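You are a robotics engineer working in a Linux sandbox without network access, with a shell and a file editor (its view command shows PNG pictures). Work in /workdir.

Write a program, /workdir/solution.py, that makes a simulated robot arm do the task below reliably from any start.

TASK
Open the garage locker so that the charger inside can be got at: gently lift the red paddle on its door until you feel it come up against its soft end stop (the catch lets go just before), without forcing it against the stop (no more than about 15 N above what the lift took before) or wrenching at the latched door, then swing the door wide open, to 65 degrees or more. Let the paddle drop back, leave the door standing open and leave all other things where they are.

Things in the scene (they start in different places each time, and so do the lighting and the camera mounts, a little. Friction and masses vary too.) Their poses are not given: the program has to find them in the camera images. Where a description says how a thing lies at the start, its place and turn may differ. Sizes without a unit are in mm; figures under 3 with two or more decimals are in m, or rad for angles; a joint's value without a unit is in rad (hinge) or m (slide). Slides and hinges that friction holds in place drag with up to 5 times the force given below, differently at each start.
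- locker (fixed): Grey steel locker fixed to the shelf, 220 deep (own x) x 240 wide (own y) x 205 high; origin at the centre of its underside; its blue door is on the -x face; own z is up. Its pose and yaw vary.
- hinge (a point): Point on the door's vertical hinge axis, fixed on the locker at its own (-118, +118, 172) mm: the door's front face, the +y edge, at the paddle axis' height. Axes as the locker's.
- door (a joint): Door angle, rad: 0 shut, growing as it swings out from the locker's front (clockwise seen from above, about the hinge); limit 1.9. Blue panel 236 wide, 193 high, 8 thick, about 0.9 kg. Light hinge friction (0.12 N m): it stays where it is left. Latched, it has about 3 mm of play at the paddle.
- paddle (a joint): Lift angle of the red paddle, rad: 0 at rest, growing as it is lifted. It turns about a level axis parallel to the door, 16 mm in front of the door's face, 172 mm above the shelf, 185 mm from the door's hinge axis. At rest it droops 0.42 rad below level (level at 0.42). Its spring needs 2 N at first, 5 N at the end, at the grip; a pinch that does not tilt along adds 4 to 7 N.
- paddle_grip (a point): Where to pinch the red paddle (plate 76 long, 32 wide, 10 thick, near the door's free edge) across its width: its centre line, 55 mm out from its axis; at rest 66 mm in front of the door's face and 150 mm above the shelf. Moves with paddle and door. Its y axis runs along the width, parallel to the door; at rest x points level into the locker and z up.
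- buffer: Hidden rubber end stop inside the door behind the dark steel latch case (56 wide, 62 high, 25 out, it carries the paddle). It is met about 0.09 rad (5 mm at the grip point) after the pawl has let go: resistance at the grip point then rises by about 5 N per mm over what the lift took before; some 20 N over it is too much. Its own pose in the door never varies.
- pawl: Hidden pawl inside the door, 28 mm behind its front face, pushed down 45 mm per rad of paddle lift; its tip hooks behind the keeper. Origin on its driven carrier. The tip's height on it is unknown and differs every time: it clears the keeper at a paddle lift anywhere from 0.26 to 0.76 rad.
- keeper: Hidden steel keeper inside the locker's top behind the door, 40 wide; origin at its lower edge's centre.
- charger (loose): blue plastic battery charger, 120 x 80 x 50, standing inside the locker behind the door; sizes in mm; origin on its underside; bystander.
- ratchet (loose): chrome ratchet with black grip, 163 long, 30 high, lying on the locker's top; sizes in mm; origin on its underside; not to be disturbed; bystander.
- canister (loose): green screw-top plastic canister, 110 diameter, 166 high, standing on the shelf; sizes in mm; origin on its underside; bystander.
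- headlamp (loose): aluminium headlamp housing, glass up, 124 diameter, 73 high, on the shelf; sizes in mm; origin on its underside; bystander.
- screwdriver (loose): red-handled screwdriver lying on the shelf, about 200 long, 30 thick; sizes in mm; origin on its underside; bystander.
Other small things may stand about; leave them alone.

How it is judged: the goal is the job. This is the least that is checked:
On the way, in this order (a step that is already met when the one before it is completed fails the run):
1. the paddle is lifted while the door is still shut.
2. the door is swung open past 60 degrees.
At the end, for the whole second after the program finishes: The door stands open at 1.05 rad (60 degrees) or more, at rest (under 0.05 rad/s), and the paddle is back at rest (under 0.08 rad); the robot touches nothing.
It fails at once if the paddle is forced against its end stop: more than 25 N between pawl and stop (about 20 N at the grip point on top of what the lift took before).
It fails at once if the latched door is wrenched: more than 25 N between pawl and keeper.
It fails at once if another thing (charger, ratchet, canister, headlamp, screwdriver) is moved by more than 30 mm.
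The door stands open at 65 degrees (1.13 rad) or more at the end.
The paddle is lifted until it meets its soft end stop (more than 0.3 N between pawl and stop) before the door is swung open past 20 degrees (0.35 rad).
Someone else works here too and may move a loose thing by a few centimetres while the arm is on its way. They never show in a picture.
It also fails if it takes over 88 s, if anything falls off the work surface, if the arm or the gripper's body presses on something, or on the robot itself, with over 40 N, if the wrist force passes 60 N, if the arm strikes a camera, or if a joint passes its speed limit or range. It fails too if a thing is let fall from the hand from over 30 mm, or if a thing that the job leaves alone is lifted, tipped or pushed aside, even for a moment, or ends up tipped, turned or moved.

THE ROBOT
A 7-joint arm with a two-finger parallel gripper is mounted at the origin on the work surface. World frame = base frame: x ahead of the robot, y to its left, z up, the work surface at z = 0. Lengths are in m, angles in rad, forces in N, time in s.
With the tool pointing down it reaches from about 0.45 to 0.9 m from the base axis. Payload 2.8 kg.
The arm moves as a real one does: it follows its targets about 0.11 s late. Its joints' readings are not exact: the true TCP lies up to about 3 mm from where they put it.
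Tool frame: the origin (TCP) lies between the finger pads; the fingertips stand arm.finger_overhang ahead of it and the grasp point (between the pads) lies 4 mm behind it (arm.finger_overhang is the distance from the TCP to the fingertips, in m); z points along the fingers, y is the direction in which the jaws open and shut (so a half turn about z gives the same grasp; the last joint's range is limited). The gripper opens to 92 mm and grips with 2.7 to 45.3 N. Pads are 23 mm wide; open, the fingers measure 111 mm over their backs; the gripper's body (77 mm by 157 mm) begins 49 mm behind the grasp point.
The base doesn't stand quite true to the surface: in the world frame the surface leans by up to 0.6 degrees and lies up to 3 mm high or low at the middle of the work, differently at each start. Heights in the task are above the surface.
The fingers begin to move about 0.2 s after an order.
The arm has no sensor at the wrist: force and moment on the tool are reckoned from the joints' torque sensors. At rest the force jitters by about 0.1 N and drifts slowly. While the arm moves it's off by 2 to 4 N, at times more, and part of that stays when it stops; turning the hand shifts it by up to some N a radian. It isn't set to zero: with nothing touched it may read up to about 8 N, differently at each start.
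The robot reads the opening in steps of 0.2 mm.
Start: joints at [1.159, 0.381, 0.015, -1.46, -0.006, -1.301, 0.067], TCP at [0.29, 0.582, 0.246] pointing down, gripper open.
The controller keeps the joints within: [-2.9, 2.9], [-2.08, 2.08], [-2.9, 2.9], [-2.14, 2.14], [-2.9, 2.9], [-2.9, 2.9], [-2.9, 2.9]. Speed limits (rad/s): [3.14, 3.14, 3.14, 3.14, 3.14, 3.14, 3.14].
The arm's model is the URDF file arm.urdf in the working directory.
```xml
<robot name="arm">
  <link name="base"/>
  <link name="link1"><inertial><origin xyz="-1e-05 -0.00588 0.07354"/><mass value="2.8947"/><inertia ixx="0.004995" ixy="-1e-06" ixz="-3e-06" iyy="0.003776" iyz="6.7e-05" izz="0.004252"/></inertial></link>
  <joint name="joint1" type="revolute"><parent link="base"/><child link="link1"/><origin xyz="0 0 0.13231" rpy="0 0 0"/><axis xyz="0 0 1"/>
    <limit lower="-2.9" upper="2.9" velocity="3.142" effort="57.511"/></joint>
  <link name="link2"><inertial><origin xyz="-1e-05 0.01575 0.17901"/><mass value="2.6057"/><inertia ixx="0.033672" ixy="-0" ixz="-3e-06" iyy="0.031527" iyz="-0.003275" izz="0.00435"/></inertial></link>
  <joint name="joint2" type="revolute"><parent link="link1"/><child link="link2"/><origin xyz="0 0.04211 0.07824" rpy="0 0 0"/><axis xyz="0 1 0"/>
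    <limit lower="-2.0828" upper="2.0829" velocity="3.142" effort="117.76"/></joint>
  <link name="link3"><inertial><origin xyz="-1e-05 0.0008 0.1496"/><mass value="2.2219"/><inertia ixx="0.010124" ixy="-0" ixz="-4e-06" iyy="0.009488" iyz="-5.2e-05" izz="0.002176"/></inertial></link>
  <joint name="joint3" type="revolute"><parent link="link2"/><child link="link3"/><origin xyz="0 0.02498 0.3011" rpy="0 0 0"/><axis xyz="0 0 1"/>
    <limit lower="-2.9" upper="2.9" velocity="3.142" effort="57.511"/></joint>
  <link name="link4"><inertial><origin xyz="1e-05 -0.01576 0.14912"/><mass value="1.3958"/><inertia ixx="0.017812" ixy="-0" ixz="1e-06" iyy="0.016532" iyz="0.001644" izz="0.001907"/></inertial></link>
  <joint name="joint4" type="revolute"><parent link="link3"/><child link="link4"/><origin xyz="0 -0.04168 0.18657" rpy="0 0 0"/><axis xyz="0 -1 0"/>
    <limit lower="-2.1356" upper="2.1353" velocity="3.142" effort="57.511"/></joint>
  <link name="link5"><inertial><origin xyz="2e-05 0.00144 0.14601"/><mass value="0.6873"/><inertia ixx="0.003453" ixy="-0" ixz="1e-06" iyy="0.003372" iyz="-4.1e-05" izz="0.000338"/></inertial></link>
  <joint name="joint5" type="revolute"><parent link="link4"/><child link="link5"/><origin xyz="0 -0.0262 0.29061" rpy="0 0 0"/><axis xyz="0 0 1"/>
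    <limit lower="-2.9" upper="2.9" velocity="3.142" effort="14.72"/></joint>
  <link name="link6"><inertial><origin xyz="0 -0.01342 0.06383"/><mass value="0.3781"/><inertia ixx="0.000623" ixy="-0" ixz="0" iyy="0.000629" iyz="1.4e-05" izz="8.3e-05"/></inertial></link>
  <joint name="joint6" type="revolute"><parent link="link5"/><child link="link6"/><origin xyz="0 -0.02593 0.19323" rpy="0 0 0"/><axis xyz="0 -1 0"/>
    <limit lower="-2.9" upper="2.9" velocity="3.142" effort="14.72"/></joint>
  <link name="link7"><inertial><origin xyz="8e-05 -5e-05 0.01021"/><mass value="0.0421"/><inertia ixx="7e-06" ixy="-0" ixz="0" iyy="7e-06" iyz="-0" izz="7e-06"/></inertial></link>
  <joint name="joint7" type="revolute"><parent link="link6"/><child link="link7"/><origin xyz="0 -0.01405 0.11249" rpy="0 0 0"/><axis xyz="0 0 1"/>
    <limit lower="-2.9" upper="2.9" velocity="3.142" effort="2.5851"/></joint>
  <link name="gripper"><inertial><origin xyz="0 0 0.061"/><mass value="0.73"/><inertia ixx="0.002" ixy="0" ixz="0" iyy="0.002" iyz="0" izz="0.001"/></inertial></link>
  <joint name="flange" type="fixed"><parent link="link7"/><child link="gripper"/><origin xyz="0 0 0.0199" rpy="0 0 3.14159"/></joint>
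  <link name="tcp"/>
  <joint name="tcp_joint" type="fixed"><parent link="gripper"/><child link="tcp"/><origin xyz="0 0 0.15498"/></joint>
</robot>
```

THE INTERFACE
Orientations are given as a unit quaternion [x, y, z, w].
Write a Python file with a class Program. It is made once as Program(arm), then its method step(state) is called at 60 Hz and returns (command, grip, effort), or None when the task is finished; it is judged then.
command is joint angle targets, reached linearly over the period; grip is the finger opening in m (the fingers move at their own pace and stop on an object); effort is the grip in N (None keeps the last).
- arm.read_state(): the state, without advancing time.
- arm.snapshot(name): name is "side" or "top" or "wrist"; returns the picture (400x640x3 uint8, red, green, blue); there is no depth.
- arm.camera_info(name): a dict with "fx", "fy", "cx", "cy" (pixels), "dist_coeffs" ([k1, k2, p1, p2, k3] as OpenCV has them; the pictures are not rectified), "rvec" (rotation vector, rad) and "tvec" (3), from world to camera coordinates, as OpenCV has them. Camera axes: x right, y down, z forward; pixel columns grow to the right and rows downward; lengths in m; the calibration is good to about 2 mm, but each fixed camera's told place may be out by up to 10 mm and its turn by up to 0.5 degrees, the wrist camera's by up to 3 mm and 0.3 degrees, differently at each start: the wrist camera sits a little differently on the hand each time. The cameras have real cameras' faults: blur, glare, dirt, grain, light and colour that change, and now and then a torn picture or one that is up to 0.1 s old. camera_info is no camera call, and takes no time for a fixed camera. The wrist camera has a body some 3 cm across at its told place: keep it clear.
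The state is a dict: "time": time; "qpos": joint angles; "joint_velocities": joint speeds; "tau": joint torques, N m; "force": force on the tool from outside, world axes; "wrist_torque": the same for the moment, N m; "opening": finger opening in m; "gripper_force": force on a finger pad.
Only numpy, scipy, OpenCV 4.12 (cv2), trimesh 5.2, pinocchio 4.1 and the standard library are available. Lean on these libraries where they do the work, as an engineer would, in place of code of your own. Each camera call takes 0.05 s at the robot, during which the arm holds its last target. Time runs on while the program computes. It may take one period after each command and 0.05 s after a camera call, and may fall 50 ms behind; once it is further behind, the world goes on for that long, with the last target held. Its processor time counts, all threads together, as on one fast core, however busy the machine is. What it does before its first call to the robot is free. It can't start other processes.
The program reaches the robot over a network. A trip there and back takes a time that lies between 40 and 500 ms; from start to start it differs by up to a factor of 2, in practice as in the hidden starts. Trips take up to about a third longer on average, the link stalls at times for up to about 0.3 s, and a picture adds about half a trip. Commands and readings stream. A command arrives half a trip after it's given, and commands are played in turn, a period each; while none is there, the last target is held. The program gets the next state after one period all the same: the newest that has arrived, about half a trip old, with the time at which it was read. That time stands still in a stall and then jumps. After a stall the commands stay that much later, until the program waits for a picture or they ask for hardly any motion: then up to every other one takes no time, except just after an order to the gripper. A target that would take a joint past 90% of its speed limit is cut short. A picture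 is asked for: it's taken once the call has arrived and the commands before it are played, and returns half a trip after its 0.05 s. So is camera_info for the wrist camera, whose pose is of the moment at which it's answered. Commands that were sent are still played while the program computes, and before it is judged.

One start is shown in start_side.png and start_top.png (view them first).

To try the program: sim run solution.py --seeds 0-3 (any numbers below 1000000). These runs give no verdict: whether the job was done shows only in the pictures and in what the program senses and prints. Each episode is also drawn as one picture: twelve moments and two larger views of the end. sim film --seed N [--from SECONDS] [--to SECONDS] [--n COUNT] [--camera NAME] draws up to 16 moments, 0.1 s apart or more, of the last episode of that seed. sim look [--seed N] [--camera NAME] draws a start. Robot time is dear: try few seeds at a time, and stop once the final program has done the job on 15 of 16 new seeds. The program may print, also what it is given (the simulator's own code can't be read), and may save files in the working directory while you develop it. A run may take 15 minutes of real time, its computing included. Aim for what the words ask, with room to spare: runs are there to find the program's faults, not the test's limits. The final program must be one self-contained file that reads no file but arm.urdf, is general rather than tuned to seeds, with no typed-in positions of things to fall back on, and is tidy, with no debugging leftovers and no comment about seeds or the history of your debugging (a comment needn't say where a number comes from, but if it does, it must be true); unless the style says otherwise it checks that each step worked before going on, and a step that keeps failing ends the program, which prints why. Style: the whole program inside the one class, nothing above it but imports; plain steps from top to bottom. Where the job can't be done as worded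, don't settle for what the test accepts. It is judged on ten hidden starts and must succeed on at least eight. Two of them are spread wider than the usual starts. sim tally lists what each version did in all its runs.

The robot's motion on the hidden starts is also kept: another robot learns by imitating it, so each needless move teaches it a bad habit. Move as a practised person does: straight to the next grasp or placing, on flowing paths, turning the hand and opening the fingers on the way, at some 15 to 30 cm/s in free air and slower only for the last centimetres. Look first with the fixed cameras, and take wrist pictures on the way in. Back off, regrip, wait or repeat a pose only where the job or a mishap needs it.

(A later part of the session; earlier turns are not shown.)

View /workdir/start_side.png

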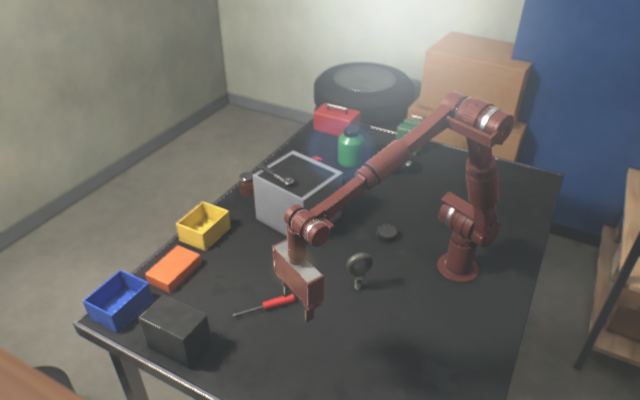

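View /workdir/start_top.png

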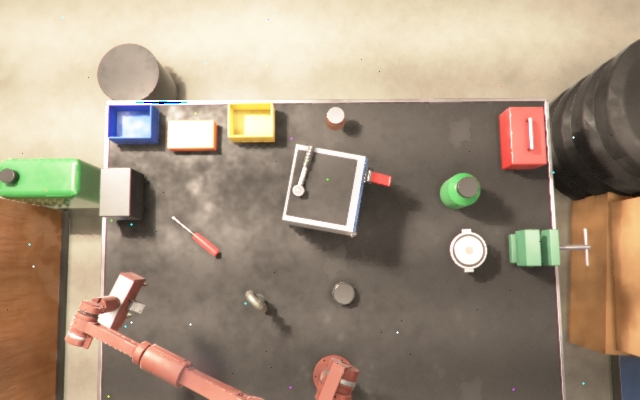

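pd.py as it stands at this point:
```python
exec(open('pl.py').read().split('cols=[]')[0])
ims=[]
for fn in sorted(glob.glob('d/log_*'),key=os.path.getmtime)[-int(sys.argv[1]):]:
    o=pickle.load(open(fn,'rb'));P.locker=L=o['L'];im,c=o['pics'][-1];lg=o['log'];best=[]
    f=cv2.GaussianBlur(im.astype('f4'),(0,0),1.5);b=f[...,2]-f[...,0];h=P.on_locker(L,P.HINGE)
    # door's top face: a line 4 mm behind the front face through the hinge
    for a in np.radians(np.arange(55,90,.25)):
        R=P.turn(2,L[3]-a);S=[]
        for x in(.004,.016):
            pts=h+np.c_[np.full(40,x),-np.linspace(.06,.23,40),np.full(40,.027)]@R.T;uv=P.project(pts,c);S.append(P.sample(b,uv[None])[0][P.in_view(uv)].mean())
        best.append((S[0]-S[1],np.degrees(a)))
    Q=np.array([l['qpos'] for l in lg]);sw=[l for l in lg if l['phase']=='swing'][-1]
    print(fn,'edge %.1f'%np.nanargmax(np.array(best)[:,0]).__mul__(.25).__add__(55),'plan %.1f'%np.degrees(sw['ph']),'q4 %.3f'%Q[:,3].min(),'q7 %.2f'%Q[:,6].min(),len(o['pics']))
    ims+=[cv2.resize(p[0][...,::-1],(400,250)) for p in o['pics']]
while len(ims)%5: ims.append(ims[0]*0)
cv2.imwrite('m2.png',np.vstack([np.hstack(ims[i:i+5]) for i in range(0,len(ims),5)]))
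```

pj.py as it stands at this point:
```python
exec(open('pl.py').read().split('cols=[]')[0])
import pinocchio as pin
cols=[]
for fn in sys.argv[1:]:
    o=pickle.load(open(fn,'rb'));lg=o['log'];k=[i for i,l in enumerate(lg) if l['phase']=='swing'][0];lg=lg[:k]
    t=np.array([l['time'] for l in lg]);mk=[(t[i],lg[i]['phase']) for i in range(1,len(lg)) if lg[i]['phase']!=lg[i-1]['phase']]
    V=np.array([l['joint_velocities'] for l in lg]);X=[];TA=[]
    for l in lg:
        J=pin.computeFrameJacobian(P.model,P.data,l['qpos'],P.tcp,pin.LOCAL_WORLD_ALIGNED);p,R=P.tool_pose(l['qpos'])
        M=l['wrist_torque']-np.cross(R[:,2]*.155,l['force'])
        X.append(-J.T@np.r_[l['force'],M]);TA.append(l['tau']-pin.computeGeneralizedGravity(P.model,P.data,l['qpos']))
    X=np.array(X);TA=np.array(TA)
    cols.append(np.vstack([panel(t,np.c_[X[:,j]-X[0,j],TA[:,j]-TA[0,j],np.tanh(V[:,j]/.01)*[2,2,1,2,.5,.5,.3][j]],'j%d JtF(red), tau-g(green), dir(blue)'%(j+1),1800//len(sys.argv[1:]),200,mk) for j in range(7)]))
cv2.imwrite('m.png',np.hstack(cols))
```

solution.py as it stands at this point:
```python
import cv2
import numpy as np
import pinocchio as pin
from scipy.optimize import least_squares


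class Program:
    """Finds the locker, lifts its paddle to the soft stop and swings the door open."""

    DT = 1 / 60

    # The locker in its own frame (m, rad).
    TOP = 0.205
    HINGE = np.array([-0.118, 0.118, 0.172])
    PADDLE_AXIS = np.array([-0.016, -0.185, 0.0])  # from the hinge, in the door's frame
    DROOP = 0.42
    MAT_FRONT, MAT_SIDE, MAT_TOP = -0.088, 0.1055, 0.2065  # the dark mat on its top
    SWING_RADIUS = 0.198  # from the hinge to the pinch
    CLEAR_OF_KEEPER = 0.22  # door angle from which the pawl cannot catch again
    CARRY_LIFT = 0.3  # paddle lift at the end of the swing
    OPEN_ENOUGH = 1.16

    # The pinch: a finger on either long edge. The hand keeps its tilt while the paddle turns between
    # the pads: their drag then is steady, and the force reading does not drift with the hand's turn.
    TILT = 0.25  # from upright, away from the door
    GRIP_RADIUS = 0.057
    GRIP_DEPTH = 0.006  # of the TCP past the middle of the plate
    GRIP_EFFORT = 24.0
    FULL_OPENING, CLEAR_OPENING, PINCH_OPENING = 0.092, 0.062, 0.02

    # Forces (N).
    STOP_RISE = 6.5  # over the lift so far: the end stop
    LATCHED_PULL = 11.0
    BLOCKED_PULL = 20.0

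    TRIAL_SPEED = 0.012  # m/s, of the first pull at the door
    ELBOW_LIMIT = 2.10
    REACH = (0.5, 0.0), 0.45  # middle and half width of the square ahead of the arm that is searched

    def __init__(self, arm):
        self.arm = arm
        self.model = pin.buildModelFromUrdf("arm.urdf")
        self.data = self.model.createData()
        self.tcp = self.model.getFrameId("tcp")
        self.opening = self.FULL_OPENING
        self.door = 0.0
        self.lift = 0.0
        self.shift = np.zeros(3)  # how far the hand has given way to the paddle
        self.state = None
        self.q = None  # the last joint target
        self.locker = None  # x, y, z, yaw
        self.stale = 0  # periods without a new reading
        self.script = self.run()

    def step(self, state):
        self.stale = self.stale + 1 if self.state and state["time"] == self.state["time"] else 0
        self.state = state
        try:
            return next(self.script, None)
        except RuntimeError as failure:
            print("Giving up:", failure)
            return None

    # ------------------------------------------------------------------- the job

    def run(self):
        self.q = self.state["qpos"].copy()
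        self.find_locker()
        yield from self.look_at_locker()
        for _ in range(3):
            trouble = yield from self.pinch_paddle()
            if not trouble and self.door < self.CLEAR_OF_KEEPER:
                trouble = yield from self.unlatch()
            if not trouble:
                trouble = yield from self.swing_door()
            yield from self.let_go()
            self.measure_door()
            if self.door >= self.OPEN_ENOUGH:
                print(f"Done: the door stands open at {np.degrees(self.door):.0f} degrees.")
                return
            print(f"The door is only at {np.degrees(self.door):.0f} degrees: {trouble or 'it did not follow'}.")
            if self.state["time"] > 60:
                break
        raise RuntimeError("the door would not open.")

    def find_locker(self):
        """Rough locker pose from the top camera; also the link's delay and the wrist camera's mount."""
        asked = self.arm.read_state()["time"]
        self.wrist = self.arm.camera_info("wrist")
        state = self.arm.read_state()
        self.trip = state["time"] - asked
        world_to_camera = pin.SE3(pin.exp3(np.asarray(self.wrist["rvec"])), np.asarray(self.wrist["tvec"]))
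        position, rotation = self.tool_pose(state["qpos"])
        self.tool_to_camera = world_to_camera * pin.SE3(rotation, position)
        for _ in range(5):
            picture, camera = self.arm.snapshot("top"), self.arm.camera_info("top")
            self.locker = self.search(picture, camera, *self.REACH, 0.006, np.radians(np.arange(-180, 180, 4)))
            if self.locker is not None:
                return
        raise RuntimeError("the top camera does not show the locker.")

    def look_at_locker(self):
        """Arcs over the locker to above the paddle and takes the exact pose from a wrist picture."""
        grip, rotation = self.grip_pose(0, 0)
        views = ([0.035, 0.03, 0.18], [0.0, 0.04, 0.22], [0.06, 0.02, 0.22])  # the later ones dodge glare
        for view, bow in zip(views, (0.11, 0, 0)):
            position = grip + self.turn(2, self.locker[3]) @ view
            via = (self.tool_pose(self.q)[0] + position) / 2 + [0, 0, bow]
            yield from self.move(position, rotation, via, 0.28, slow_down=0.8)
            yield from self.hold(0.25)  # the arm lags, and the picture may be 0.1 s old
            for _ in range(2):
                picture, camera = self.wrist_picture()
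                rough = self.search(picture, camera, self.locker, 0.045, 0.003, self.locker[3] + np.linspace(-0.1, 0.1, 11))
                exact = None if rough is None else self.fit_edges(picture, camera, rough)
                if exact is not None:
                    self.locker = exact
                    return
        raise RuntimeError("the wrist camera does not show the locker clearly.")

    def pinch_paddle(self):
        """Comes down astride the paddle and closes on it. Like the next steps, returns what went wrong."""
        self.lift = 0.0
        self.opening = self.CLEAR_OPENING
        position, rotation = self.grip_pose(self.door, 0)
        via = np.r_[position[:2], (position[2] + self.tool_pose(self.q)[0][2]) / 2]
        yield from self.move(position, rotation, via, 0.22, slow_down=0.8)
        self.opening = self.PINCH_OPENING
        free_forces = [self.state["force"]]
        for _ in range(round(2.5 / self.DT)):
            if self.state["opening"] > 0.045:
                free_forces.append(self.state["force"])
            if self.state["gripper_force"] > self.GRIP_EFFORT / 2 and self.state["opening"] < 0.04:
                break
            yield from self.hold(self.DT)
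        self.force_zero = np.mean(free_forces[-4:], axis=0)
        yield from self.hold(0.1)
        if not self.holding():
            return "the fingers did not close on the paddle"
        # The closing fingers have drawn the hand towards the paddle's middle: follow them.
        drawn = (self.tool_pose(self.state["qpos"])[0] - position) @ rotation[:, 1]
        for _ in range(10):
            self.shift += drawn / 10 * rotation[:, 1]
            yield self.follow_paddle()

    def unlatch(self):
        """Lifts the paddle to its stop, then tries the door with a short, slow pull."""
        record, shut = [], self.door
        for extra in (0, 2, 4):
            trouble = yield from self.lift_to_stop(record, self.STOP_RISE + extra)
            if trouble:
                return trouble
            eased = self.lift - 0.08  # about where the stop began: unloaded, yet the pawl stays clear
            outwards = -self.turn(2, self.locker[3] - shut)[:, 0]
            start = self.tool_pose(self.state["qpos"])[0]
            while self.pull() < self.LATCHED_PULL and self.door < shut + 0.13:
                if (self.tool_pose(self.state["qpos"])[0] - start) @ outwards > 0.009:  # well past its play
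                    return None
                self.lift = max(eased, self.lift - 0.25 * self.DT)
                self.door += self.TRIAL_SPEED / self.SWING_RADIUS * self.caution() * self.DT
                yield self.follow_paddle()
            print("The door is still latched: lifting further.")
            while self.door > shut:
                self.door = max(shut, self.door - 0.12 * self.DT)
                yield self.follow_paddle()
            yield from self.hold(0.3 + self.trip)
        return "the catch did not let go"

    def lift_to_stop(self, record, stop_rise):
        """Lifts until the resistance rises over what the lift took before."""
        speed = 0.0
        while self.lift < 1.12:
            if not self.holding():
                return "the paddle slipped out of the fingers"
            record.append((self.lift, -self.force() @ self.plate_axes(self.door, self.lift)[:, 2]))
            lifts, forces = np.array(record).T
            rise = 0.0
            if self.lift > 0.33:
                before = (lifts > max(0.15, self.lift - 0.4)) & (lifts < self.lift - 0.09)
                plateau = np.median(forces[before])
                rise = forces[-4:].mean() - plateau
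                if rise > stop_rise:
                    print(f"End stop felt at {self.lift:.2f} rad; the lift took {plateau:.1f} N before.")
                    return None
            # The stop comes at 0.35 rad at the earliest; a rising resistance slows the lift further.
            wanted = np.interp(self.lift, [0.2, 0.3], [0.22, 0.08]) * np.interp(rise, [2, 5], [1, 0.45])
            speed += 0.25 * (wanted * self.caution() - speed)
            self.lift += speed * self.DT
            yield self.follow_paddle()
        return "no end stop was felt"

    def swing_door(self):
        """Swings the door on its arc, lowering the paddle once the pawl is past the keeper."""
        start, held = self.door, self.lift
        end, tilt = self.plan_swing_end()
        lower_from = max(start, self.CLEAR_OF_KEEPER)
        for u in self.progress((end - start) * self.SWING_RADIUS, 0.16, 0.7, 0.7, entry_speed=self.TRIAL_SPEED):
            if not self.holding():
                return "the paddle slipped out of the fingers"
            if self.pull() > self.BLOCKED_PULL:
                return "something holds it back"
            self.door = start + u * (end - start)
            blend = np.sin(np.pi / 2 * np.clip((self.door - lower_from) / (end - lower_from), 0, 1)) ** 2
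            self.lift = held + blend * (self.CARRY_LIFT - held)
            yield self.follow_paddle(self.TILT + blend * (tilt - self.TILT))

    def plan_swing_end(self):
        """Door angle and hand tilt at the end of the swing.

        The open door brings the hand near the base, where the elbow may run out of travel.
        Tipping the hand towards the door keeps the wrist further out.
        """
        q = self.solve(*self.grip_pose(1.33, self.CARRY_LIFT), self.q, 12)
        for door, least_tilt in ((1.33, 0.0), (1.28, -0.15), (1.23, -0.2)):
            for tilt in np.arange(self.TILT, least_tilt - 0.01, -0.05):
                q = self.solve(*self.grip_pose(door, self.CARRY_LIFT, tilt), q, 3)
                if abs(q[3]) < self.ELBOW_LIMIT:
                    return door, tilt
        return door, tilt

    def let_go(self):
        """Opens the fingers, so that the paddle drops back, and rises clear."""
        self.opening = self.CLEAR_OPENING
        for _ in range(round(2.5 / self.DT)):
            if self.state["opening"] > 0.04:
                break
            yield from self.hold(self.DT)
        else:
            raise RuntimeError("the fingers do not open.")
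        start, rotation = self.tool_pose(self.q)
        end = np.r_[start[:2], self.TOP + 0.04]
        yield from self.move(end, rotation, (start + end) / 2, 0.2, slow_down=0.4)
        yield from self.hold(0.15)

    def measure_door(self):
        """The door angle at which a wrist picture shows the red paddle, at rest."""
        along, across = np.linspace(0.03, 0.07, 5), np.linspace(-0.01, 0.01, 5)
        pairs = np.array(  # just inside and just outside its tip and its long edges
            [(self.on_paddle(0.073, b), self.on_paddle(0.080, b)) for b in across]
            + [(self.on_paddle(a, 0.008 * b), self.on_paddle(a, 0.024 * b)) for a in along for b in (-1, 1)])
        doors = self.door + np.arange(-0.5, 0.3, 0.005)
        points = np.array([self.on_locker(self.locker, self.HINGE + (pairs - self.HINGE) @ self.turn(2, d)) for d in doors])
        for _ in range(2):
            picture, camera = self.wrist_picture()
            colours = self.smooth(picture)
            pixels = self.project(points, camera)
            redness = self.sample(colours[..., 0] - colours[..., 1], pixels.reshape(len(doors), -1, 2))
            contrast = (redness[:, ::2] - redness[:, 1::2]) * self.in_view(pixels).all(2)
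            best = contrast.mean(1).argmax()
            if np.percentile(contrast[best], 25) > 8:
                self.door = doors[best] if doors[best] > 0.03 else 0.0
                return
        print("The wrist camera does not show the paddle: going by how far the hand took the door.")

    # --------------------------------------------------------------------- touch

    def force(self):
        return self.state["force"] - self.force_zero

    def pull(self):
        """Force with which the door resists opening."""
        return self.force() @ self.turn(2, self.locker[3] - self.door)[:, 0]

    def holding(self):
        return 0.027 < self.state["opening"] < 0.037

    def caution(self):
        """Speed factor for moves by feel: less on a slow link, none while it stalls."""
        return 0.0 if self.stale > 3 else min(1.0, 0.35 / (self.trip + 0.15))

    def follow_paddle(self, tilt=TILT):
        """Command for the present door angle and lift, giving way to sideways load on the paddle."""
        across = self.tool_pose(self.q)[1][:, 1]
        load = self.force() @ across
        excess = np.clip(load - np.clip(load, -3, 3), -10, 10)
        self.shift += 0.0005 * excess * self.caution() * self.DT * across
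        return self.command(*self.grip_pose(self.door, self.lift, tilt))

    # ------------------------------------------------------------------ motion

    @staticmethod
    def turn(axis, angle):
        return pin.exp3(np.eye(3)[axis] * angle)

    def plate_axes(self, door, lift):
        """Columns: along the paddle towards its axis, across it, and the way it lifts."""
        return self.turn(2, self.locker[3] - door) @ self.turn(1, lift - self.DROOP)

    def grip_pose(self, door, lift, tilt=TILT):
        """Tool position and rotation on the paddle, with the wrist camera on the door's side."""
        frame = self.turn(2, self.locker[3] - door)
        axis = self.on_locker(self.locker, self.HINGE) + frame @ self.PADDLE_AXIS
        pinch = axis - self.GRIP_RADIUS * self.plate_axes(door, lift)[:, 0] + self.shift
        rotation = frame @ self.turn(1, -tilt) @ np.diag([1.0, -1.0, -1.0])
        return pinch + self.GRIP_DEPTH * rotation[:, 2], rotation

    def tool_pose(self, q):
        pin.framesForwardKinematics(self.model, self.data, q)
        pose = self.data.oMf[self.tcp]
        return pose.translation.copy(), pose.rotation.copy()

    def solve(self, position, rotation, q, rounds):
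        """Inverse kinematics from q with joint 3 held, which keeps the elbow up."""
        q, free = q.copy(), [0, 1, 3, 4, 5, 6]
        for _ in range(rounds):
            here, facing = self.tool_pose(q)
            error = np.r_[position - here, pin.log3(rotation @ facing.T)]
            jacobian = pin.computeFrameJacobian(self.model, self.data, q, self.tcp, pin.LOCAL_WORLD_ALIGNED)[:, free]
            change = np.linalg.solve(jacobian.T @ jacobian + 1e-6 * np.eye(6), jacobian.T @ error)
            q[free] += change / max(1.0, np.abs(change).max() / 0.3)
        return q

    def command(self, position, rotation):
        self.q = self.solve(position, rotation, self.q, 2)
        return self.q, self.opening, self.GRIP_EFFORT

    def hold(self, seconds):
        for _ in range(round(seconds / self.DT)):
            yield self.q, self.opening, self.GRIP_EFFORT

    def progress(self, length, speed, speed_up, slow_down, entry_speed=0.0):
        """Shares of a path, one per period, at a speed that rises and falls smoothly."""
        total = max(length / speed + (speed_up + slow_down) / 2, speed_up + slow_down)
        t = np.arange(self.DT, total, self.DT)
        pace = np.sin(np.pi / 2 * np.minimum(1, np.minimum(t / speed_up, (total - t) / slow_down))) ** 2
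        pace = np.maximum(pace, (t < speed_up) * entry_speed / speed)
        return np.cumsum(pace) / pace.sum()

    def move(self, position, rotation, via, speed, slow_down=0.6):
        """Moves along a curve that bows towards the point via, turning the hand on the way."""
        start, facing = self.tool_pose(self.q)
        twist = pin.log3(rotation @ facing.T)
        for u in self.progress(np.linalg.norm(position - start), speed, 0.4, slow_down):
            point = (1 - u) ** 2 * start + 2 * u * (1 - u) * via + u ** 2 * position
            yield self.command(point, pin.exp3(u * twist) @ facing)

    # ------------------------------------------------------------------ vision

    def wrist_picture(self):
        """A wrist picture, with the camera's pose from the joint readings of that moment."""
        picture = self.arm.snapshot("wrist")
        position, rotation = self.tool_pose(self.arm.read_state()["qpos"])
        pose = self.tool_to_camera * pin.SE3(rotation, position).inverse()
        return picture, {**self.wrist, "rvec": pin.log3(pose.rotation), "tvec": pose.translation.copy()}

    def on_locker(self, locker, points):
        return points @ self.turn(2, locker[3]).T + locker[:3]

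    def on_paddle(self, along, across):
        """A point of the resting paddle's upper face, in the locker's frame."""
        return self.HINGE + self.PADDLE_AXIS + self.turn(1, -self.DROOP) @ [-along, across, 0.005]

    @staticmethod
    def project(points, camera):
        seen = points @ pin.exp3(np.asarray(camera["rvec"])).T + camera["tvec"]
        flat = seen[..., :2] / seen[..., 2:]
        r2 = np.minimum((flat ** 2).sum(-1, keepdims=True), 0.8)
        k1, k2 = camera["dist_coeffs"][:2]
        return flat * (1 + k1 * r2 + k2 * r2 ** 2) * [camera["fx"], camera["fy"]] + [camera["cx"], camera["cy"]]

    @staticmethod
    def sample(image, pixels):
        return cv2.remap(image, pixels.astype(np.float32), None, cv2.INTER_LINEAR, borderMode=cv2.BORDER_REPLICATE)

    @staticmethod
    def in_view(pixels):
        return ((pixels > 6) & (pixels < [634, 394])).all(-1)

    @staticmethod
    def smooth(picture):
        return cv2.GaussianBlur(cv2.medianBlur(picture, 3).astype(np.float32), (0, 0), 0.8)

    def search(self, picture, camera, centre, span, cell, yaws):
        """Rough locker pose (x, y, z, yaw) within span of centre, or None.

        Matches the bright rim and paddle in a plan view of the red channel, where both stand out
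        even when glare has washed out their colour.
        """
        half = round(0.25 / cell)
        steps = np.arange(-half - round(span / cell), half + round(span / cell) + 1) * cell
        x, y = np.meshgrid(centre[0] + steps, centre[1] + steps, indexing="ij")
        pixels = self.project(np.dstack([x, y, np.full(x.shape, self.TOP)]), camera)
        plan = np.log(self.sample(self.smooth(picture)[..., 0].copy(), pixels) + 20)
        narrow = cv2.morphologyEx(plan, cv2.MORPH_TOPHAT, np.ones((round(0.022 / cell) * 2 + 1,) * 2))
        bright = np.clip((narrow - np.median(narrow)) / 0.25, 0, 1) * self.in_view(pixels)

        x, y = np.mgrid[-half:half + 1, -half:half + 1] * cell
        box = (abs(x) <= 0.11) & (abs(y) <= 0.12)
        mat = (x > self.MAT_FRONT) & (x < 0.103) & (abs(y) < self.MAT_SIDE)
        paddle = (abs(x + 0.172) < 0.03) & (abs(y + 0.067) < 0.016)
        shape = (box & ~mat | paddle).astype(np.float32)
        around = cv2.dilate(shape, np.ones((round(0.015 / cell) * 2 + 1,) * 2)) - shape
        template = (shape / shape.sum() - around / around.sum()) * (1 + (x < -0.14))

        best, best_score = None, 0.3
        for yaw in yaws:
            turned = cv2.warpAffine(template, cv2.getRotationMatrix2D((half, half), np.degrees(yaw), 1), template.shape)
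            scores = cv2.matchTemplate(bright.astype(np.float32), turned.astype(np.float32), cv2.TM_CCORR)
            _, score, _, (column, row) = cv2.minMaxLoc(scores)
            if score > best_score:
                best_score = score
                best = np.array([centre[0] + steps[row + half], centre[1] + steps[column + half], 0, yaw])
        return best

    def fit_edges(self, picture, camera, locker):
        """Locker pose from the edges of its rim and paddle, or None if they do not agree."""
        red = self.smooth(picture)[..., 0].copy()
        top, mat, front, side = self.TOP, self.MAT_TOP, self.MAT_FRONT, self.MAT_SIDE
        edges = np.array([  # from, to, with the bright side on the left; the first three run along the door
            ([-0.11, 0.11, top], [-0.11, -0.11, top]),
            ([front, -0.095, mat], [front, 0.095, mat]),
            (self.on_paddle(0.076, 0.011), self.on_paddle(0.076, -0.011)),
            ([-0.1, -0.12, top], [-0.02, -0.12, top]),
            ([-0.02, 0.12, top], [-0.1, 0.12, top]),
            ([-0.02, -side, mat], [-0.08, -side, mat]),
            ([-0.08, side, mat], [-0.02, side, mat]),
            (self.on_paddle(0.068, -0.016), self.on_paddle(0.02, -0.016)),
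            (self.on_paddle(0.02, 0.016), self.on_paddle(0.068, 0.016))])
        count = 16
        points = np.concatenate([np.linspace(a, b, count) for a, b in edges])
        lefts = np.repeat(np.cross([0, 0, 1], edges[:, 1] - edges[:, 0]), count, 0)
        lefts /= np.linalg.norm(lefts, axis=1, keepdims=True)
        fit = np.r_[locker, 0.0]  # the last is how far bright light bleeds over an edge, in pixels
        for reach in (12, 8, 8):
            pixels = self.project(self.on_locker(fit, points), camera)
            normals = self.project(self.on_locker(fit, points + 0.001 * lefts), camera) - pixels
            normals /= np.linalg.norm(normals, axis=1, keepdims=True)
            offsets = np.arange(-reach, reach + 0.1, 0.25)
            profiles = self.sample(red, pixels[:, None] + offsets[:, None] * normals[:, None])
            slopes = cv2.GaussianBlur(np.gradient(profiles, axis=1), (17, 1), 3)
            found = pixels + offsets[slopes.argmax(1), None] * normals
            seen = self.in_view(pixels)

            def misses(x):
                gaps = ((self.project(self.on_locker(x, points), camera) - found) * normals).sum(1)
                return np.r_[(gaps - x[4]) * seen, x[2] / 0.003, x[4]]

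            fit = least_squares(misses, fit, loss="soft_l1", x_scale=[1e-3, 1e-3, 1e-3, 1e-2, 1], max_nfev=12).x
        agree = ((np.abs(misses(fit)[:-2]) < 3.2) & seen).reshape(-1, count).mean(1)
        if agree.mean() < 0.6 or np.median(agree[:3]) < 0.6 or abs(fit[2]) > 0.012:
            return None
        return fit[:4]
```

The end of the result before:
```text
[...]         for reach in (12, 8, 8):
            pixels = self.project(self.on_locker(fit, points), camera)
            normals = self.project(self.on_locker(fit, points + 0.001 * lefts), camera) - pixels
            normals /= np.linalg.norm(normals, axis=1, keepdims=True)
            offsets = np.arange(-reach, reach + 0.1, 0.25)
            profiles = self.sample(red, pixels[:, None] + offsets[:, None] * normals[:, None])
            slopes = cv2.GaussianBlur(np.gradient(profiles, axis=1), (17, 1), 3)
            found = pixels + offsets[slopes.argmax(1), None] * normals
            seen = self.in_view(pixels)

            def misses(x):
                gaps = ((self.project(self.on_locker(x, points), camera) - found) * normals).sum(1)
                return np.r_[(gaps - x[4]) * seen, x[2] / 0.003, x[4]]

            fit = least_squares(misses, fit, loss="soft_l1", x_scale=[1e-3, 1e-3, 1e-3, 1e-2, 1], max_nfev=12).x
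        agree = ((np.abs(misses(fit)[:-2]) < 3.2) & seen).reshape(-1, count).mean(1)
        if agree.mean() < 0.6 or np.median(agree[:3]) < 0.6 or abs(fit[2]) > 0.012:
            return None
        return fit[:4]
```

```bash
cd /workdir; python3 - <<'E'
s=open('solution.py').read()
def rep(a,b):
    global s
    assert s.count(a)==1,a
    s=s.replace(a,b)
rep("about where the stop began: unloaded, yet the pawl stays clear","back to about where the stop began; the pawl stays clear")
rep("(0.5, 0.0), 0.45","(0.5, 0.0), 0.5")
rep('''                rough = self.search(picture, camera, self.locker, 0.045, 0.003, self.locker[3] + np.linspace(-0.1, 0.1, 11))
''','''                yaws = self.locker[3] + np.linspace(-0.1, 0.1, 11)
                rough = self.search(picture, camera, self.locker, 0.045, 0.003, yaws)
''')
rep('''        points = np.array([self.on_locker(self.locker, self.HINGE + (pairs - self.HINGE) @ self.turn(2, d)) for d in doors])
''','''        swung = np.array([self.HINGE + (pairs - self.HINGE) @ self.turn(2, door) for door in doors])
        points = self.on_locker(self.locker, swung)
''')
rep('''            turned = cv2.warpAffine(template, cv2.getRotationMatrix2D((half, half), np.degrees(yaw), 1), template.shape)
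''','''            spin = cv2.getRotationMatrix2D((half, half), np.degrees(yaw), 1)
            turned = cv2.warpAffine(template, spin, template.shape)
''')
open('solution.py','w').write(s)
E
sim run solution.py --seeds 5000-5007
```

```text
seed 5000: ran (17.62 s)
  peaks (forces smoothed over 0.04 s; joint_speed as a share of its limit): {'wrist_N': 15.6, 'joint_speed': 0.26}
  printed:
    End stop felt at 0.54 rad; the lift took 9.4 N before.
    Done: the door stands open at 76 degrees.
seed 5001: ran (20.96 s, 0.05 s of it while the program computed)
  peaks (forces smoothed over 0.04 s; joint_speed as a share of its limit): {'wrist_N': 16.64, 'joint_speed': 0.3}
  printed:
    End stop felt at 0.85 rad; the lift took 7.9 N before.
    Done: the door stands open at 75 degrees.
seed 5002: ran (17.12 s)
  peaks (forces smoothed over 0.04 s; joint_speed as a share of its limit): {'wrist_N': 18.28, 'joint_speed': 0.28}
  printed:
    End stop felt at 0.57 rad; the lift took 8.2 N before.
    Done: the door stands open at 77 degrees.
seed 5003: ran (21.22 s, 0.05 s of it while the program computed)
  peaks (forces smoothed over 0.04 s; joint_speed as a share of its limit): {'wrist_N': 29.99, 'joint_speed': 0.3}
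  printed:
    End stop felt at 0.84 rad; the lift took 9.5 N before.
    The wrist camera does not show the paddle: going by how far the hand took the door.
    Done: the door stands open at 76 degrees.
seed 5004: ran (16.82 s, 0.05 s of it while the program computed)
  peaks (forces smoothed over 0.04 s; joint_speed as a share of its limit): {'wrist_N': 16.27, 'joint_speed': 0.29}
  printed:
    End stop felt at 0.49 rad; the lift took 7.6 N before.
    The wrist camera does not show the paddle: going by how far the hand took the door.
    Done: the door stands open at 76 degrees.
seed 5005: ran (22.26 s, 0.06 s of it while the program computed)
  peaks (forces smoothed over 0.04 s; joint_speed as a share of its limit): {'wrist_N': 18.74, 'joint_speed': 0.26}
  printed:
    End stop felt at 0.90 rad; the lift took 7.4 N before.
    Done: the door stands open at 74 degrees.
seed 5006: ran (19.05 s)
  peaks (forces smoothed over 0.04 s; joint_speed as a share of its limit): {'wrist_N': 16.72, 'joint_speed': 0.37}
  printed:
    End stop felt at 0.71 rad; the lift took 8.5 N before.
    Done: the door stands open at 77 degrees.
seed 5007: ran (16.62 s, 0.05 s of it while the program computed)
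  peaks (forces smoothed over 0.04 s; joint_speed as a share of its limit): {'wrist_N': 16.23, 'joint_speed': 0.29}
  printed:
    End stop felt at 0.48 rad; the lift took 7.0 N before.
    Done: the door stands open at 73 degrees.
seed 5000 drawn, picture: /workdir/pics/film_33_5000.png
seed 5001 drawn, picture: /workdir/pics/film_33_5001.png
seed 5002 drawn, picture: /workdir/pics/film_33_5002.png
seed 5003 drawn, picture: /workdir/pics/film_33_5003.png
seed 5004 drawn, picture: /workdir/pics/film_33_5004.png
seed 5005 drawn, picture: /workdir/pics/film_33_5005.png
seed 5006 drawn, picture: /workdir/pics/film_33_5006.png
seed 5007 drawn, picture: /workdir/pics/film_33_5007.png
8 run
```

```bash
cd /workdir; cat solution.py wrap.txt > dev.py; sim run dev.py --seeds 5003,5004 | grep -v drawn; python3 pd.py 2 2>/dev/null; python3 pl.py 2
```

View /workdir/m.png

View /workdir/m2.png

View /workdir/pics/film_33_5003.png

```text
seed 5003: ran (21.12 s)
  peaks (forces smoothed over 0.04 s; joint_speed as a share of its limit): {'wrist_N': 29.6, 'joint_speed': 0.3}
  printed:
    End stop felt at 0.84 rad; the lift took 9.4 N before.
    stop at 0.84 t=14.5
    plan [1.33 0.25] =76 deg
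    The wrist camera does not show the paddle: going by how far the hand took the door.
    Done: the door stands open at 76 degrees.
    d/log_534725.pkl [0.5347, 0.162, -0.0011, 1.874] trip 0.05 pics 3 shift [ 3.   1.8 -0. ]
seed 5004: ran (16.77 s)
  peaks (forces smoothed over 0.04 s; joint_speed as a share of its limit): {'wrist_N': 16.72, 'joint_speed': 0.29}
  printed:
    End stop felt at 0.49 rad; the lift took 7.7 N before.
    stop at 0.49 t=10.2
    plan [1.33 0.25] =76 deg
    The wrist camera does not show the paddle: going by how far the hand took the door.
    Done: the door stands open at 76 degrees.
    d/log_589273.pkl [0.5893, 0.1722, -0.0009, 1.9332] trip 0.075 pics 3 shift [-3.1  0.4 -0. ]
2 run
d/log_589273.pkl edge 75.0 plan 76.2 q4 -1.810 q7 -2.01 3
d/log_534725.pkl edge 71.8 plan 76.2 q4 -1.955 q7 -2.00 3
```

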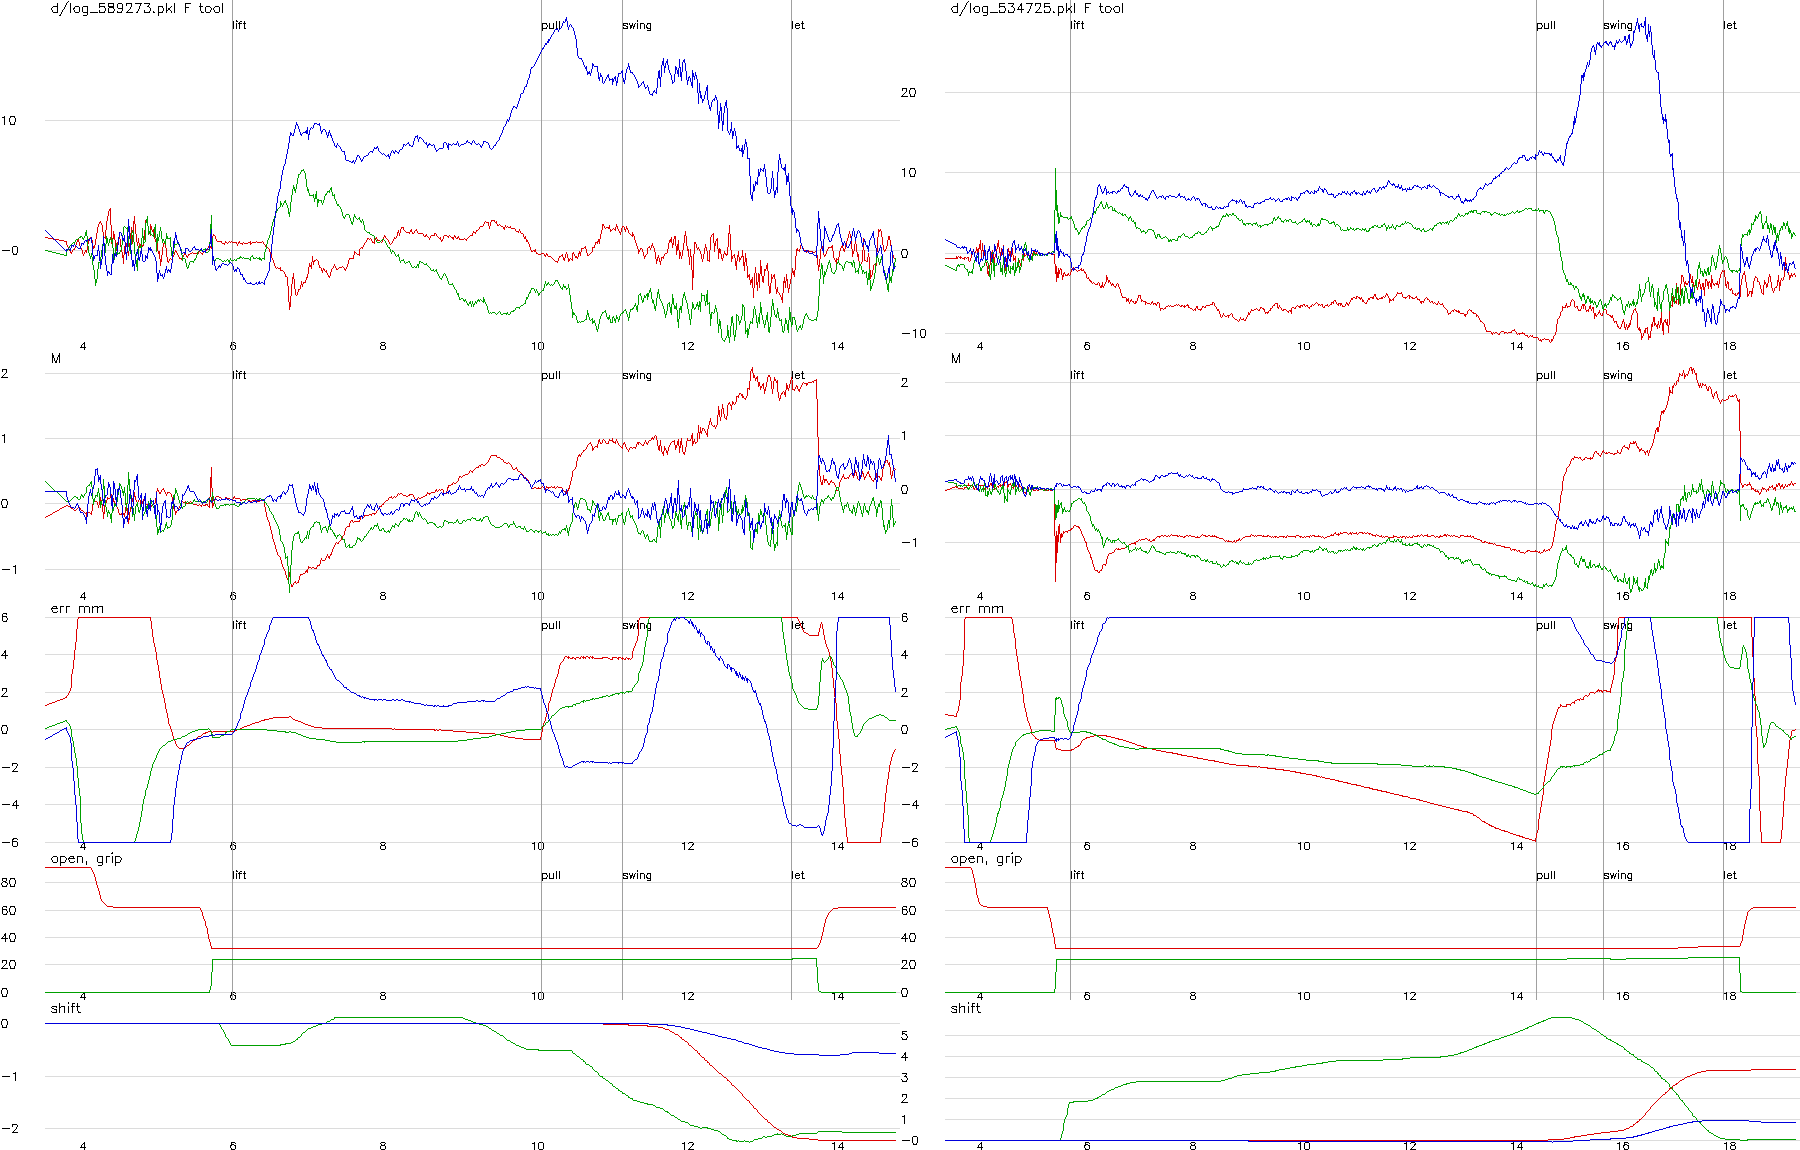

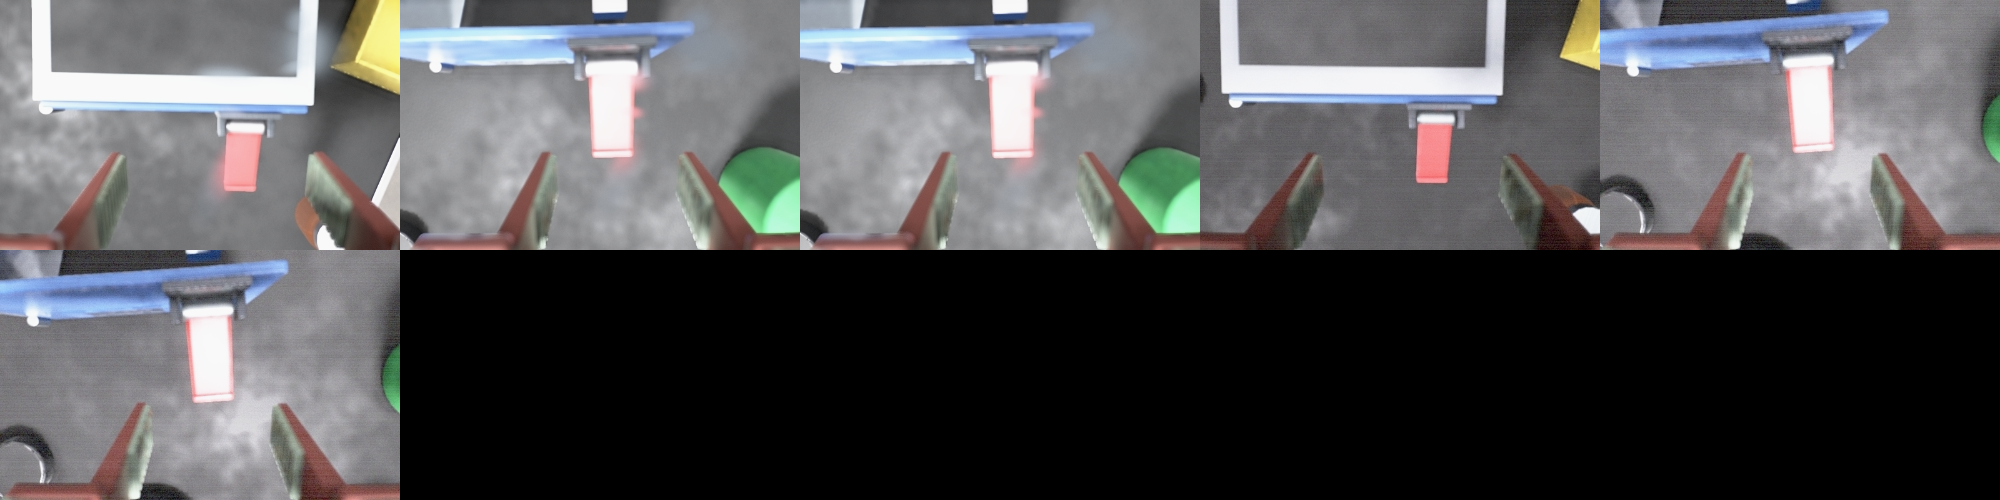

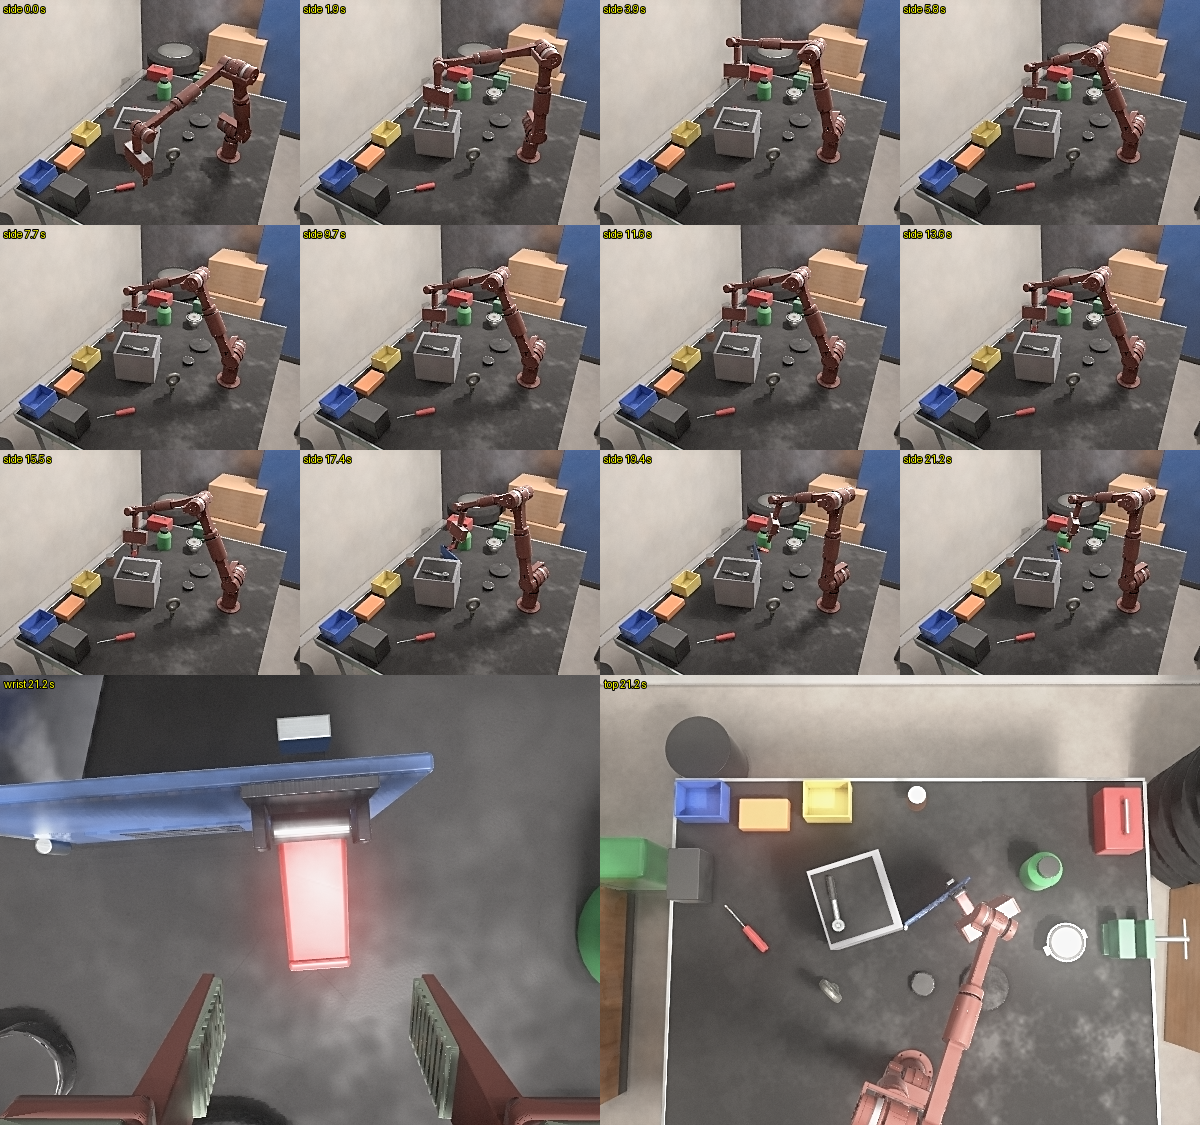

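```bash
cd /workdir; cat > pj.py <<'E'
exec(open('pl.py').read().split('cols=[]')[0])
rows=[]
for fn in sys.argv[1:]:
    o=pickle.load(open(fn,'rb'));lg=o['log'];k=[i for i,l in enumerate(lg) if l['phase']=='lift'][0];k2=[i for i,l in enumerate(lg) if l['phase']=='swing'][0]
    Q=np.array([l['qpos'] for l in lg]);C=np.array([l['q'] for l in lg]);tt=np.arange(len(C))
    lag=min(np.arange(5,25,.5),key=lambda k:np.abs(np.interp(tt-k,tt,C[:,6])-Q[:,6])[30:150].mean())
    C=np.array([np.interp(tt-lag,tt,c) for c in C.T]).T;s=slice(k-30,k2);t=np.array([l['time'] for l in lg])[s];E=((C-Q)*1e3)[s]
    z=np.array([(P.tool_pose(l['q'])[0]-P.tool_pose(l['qpos'])[0])[2] for l in lg[s]])*1e3
    rows.append(np.hstack([panel(t,np.c_[E[:,[0,1,3]],z],fn+' j1 j2 j4, z lag(k) %.1f'%lag),panel(t,E[:,[4,5,6,2]],'j5 j6 j7 j3')]))
cv2.imwrite('m.png',np.vstack(rows))
E
python3 pj.py d/log_534725.pkl d/log_549084.pkl d/log_639641.pkl d/log_453112.pkl d/log_639566.pkl
```

View /workdir/m.png

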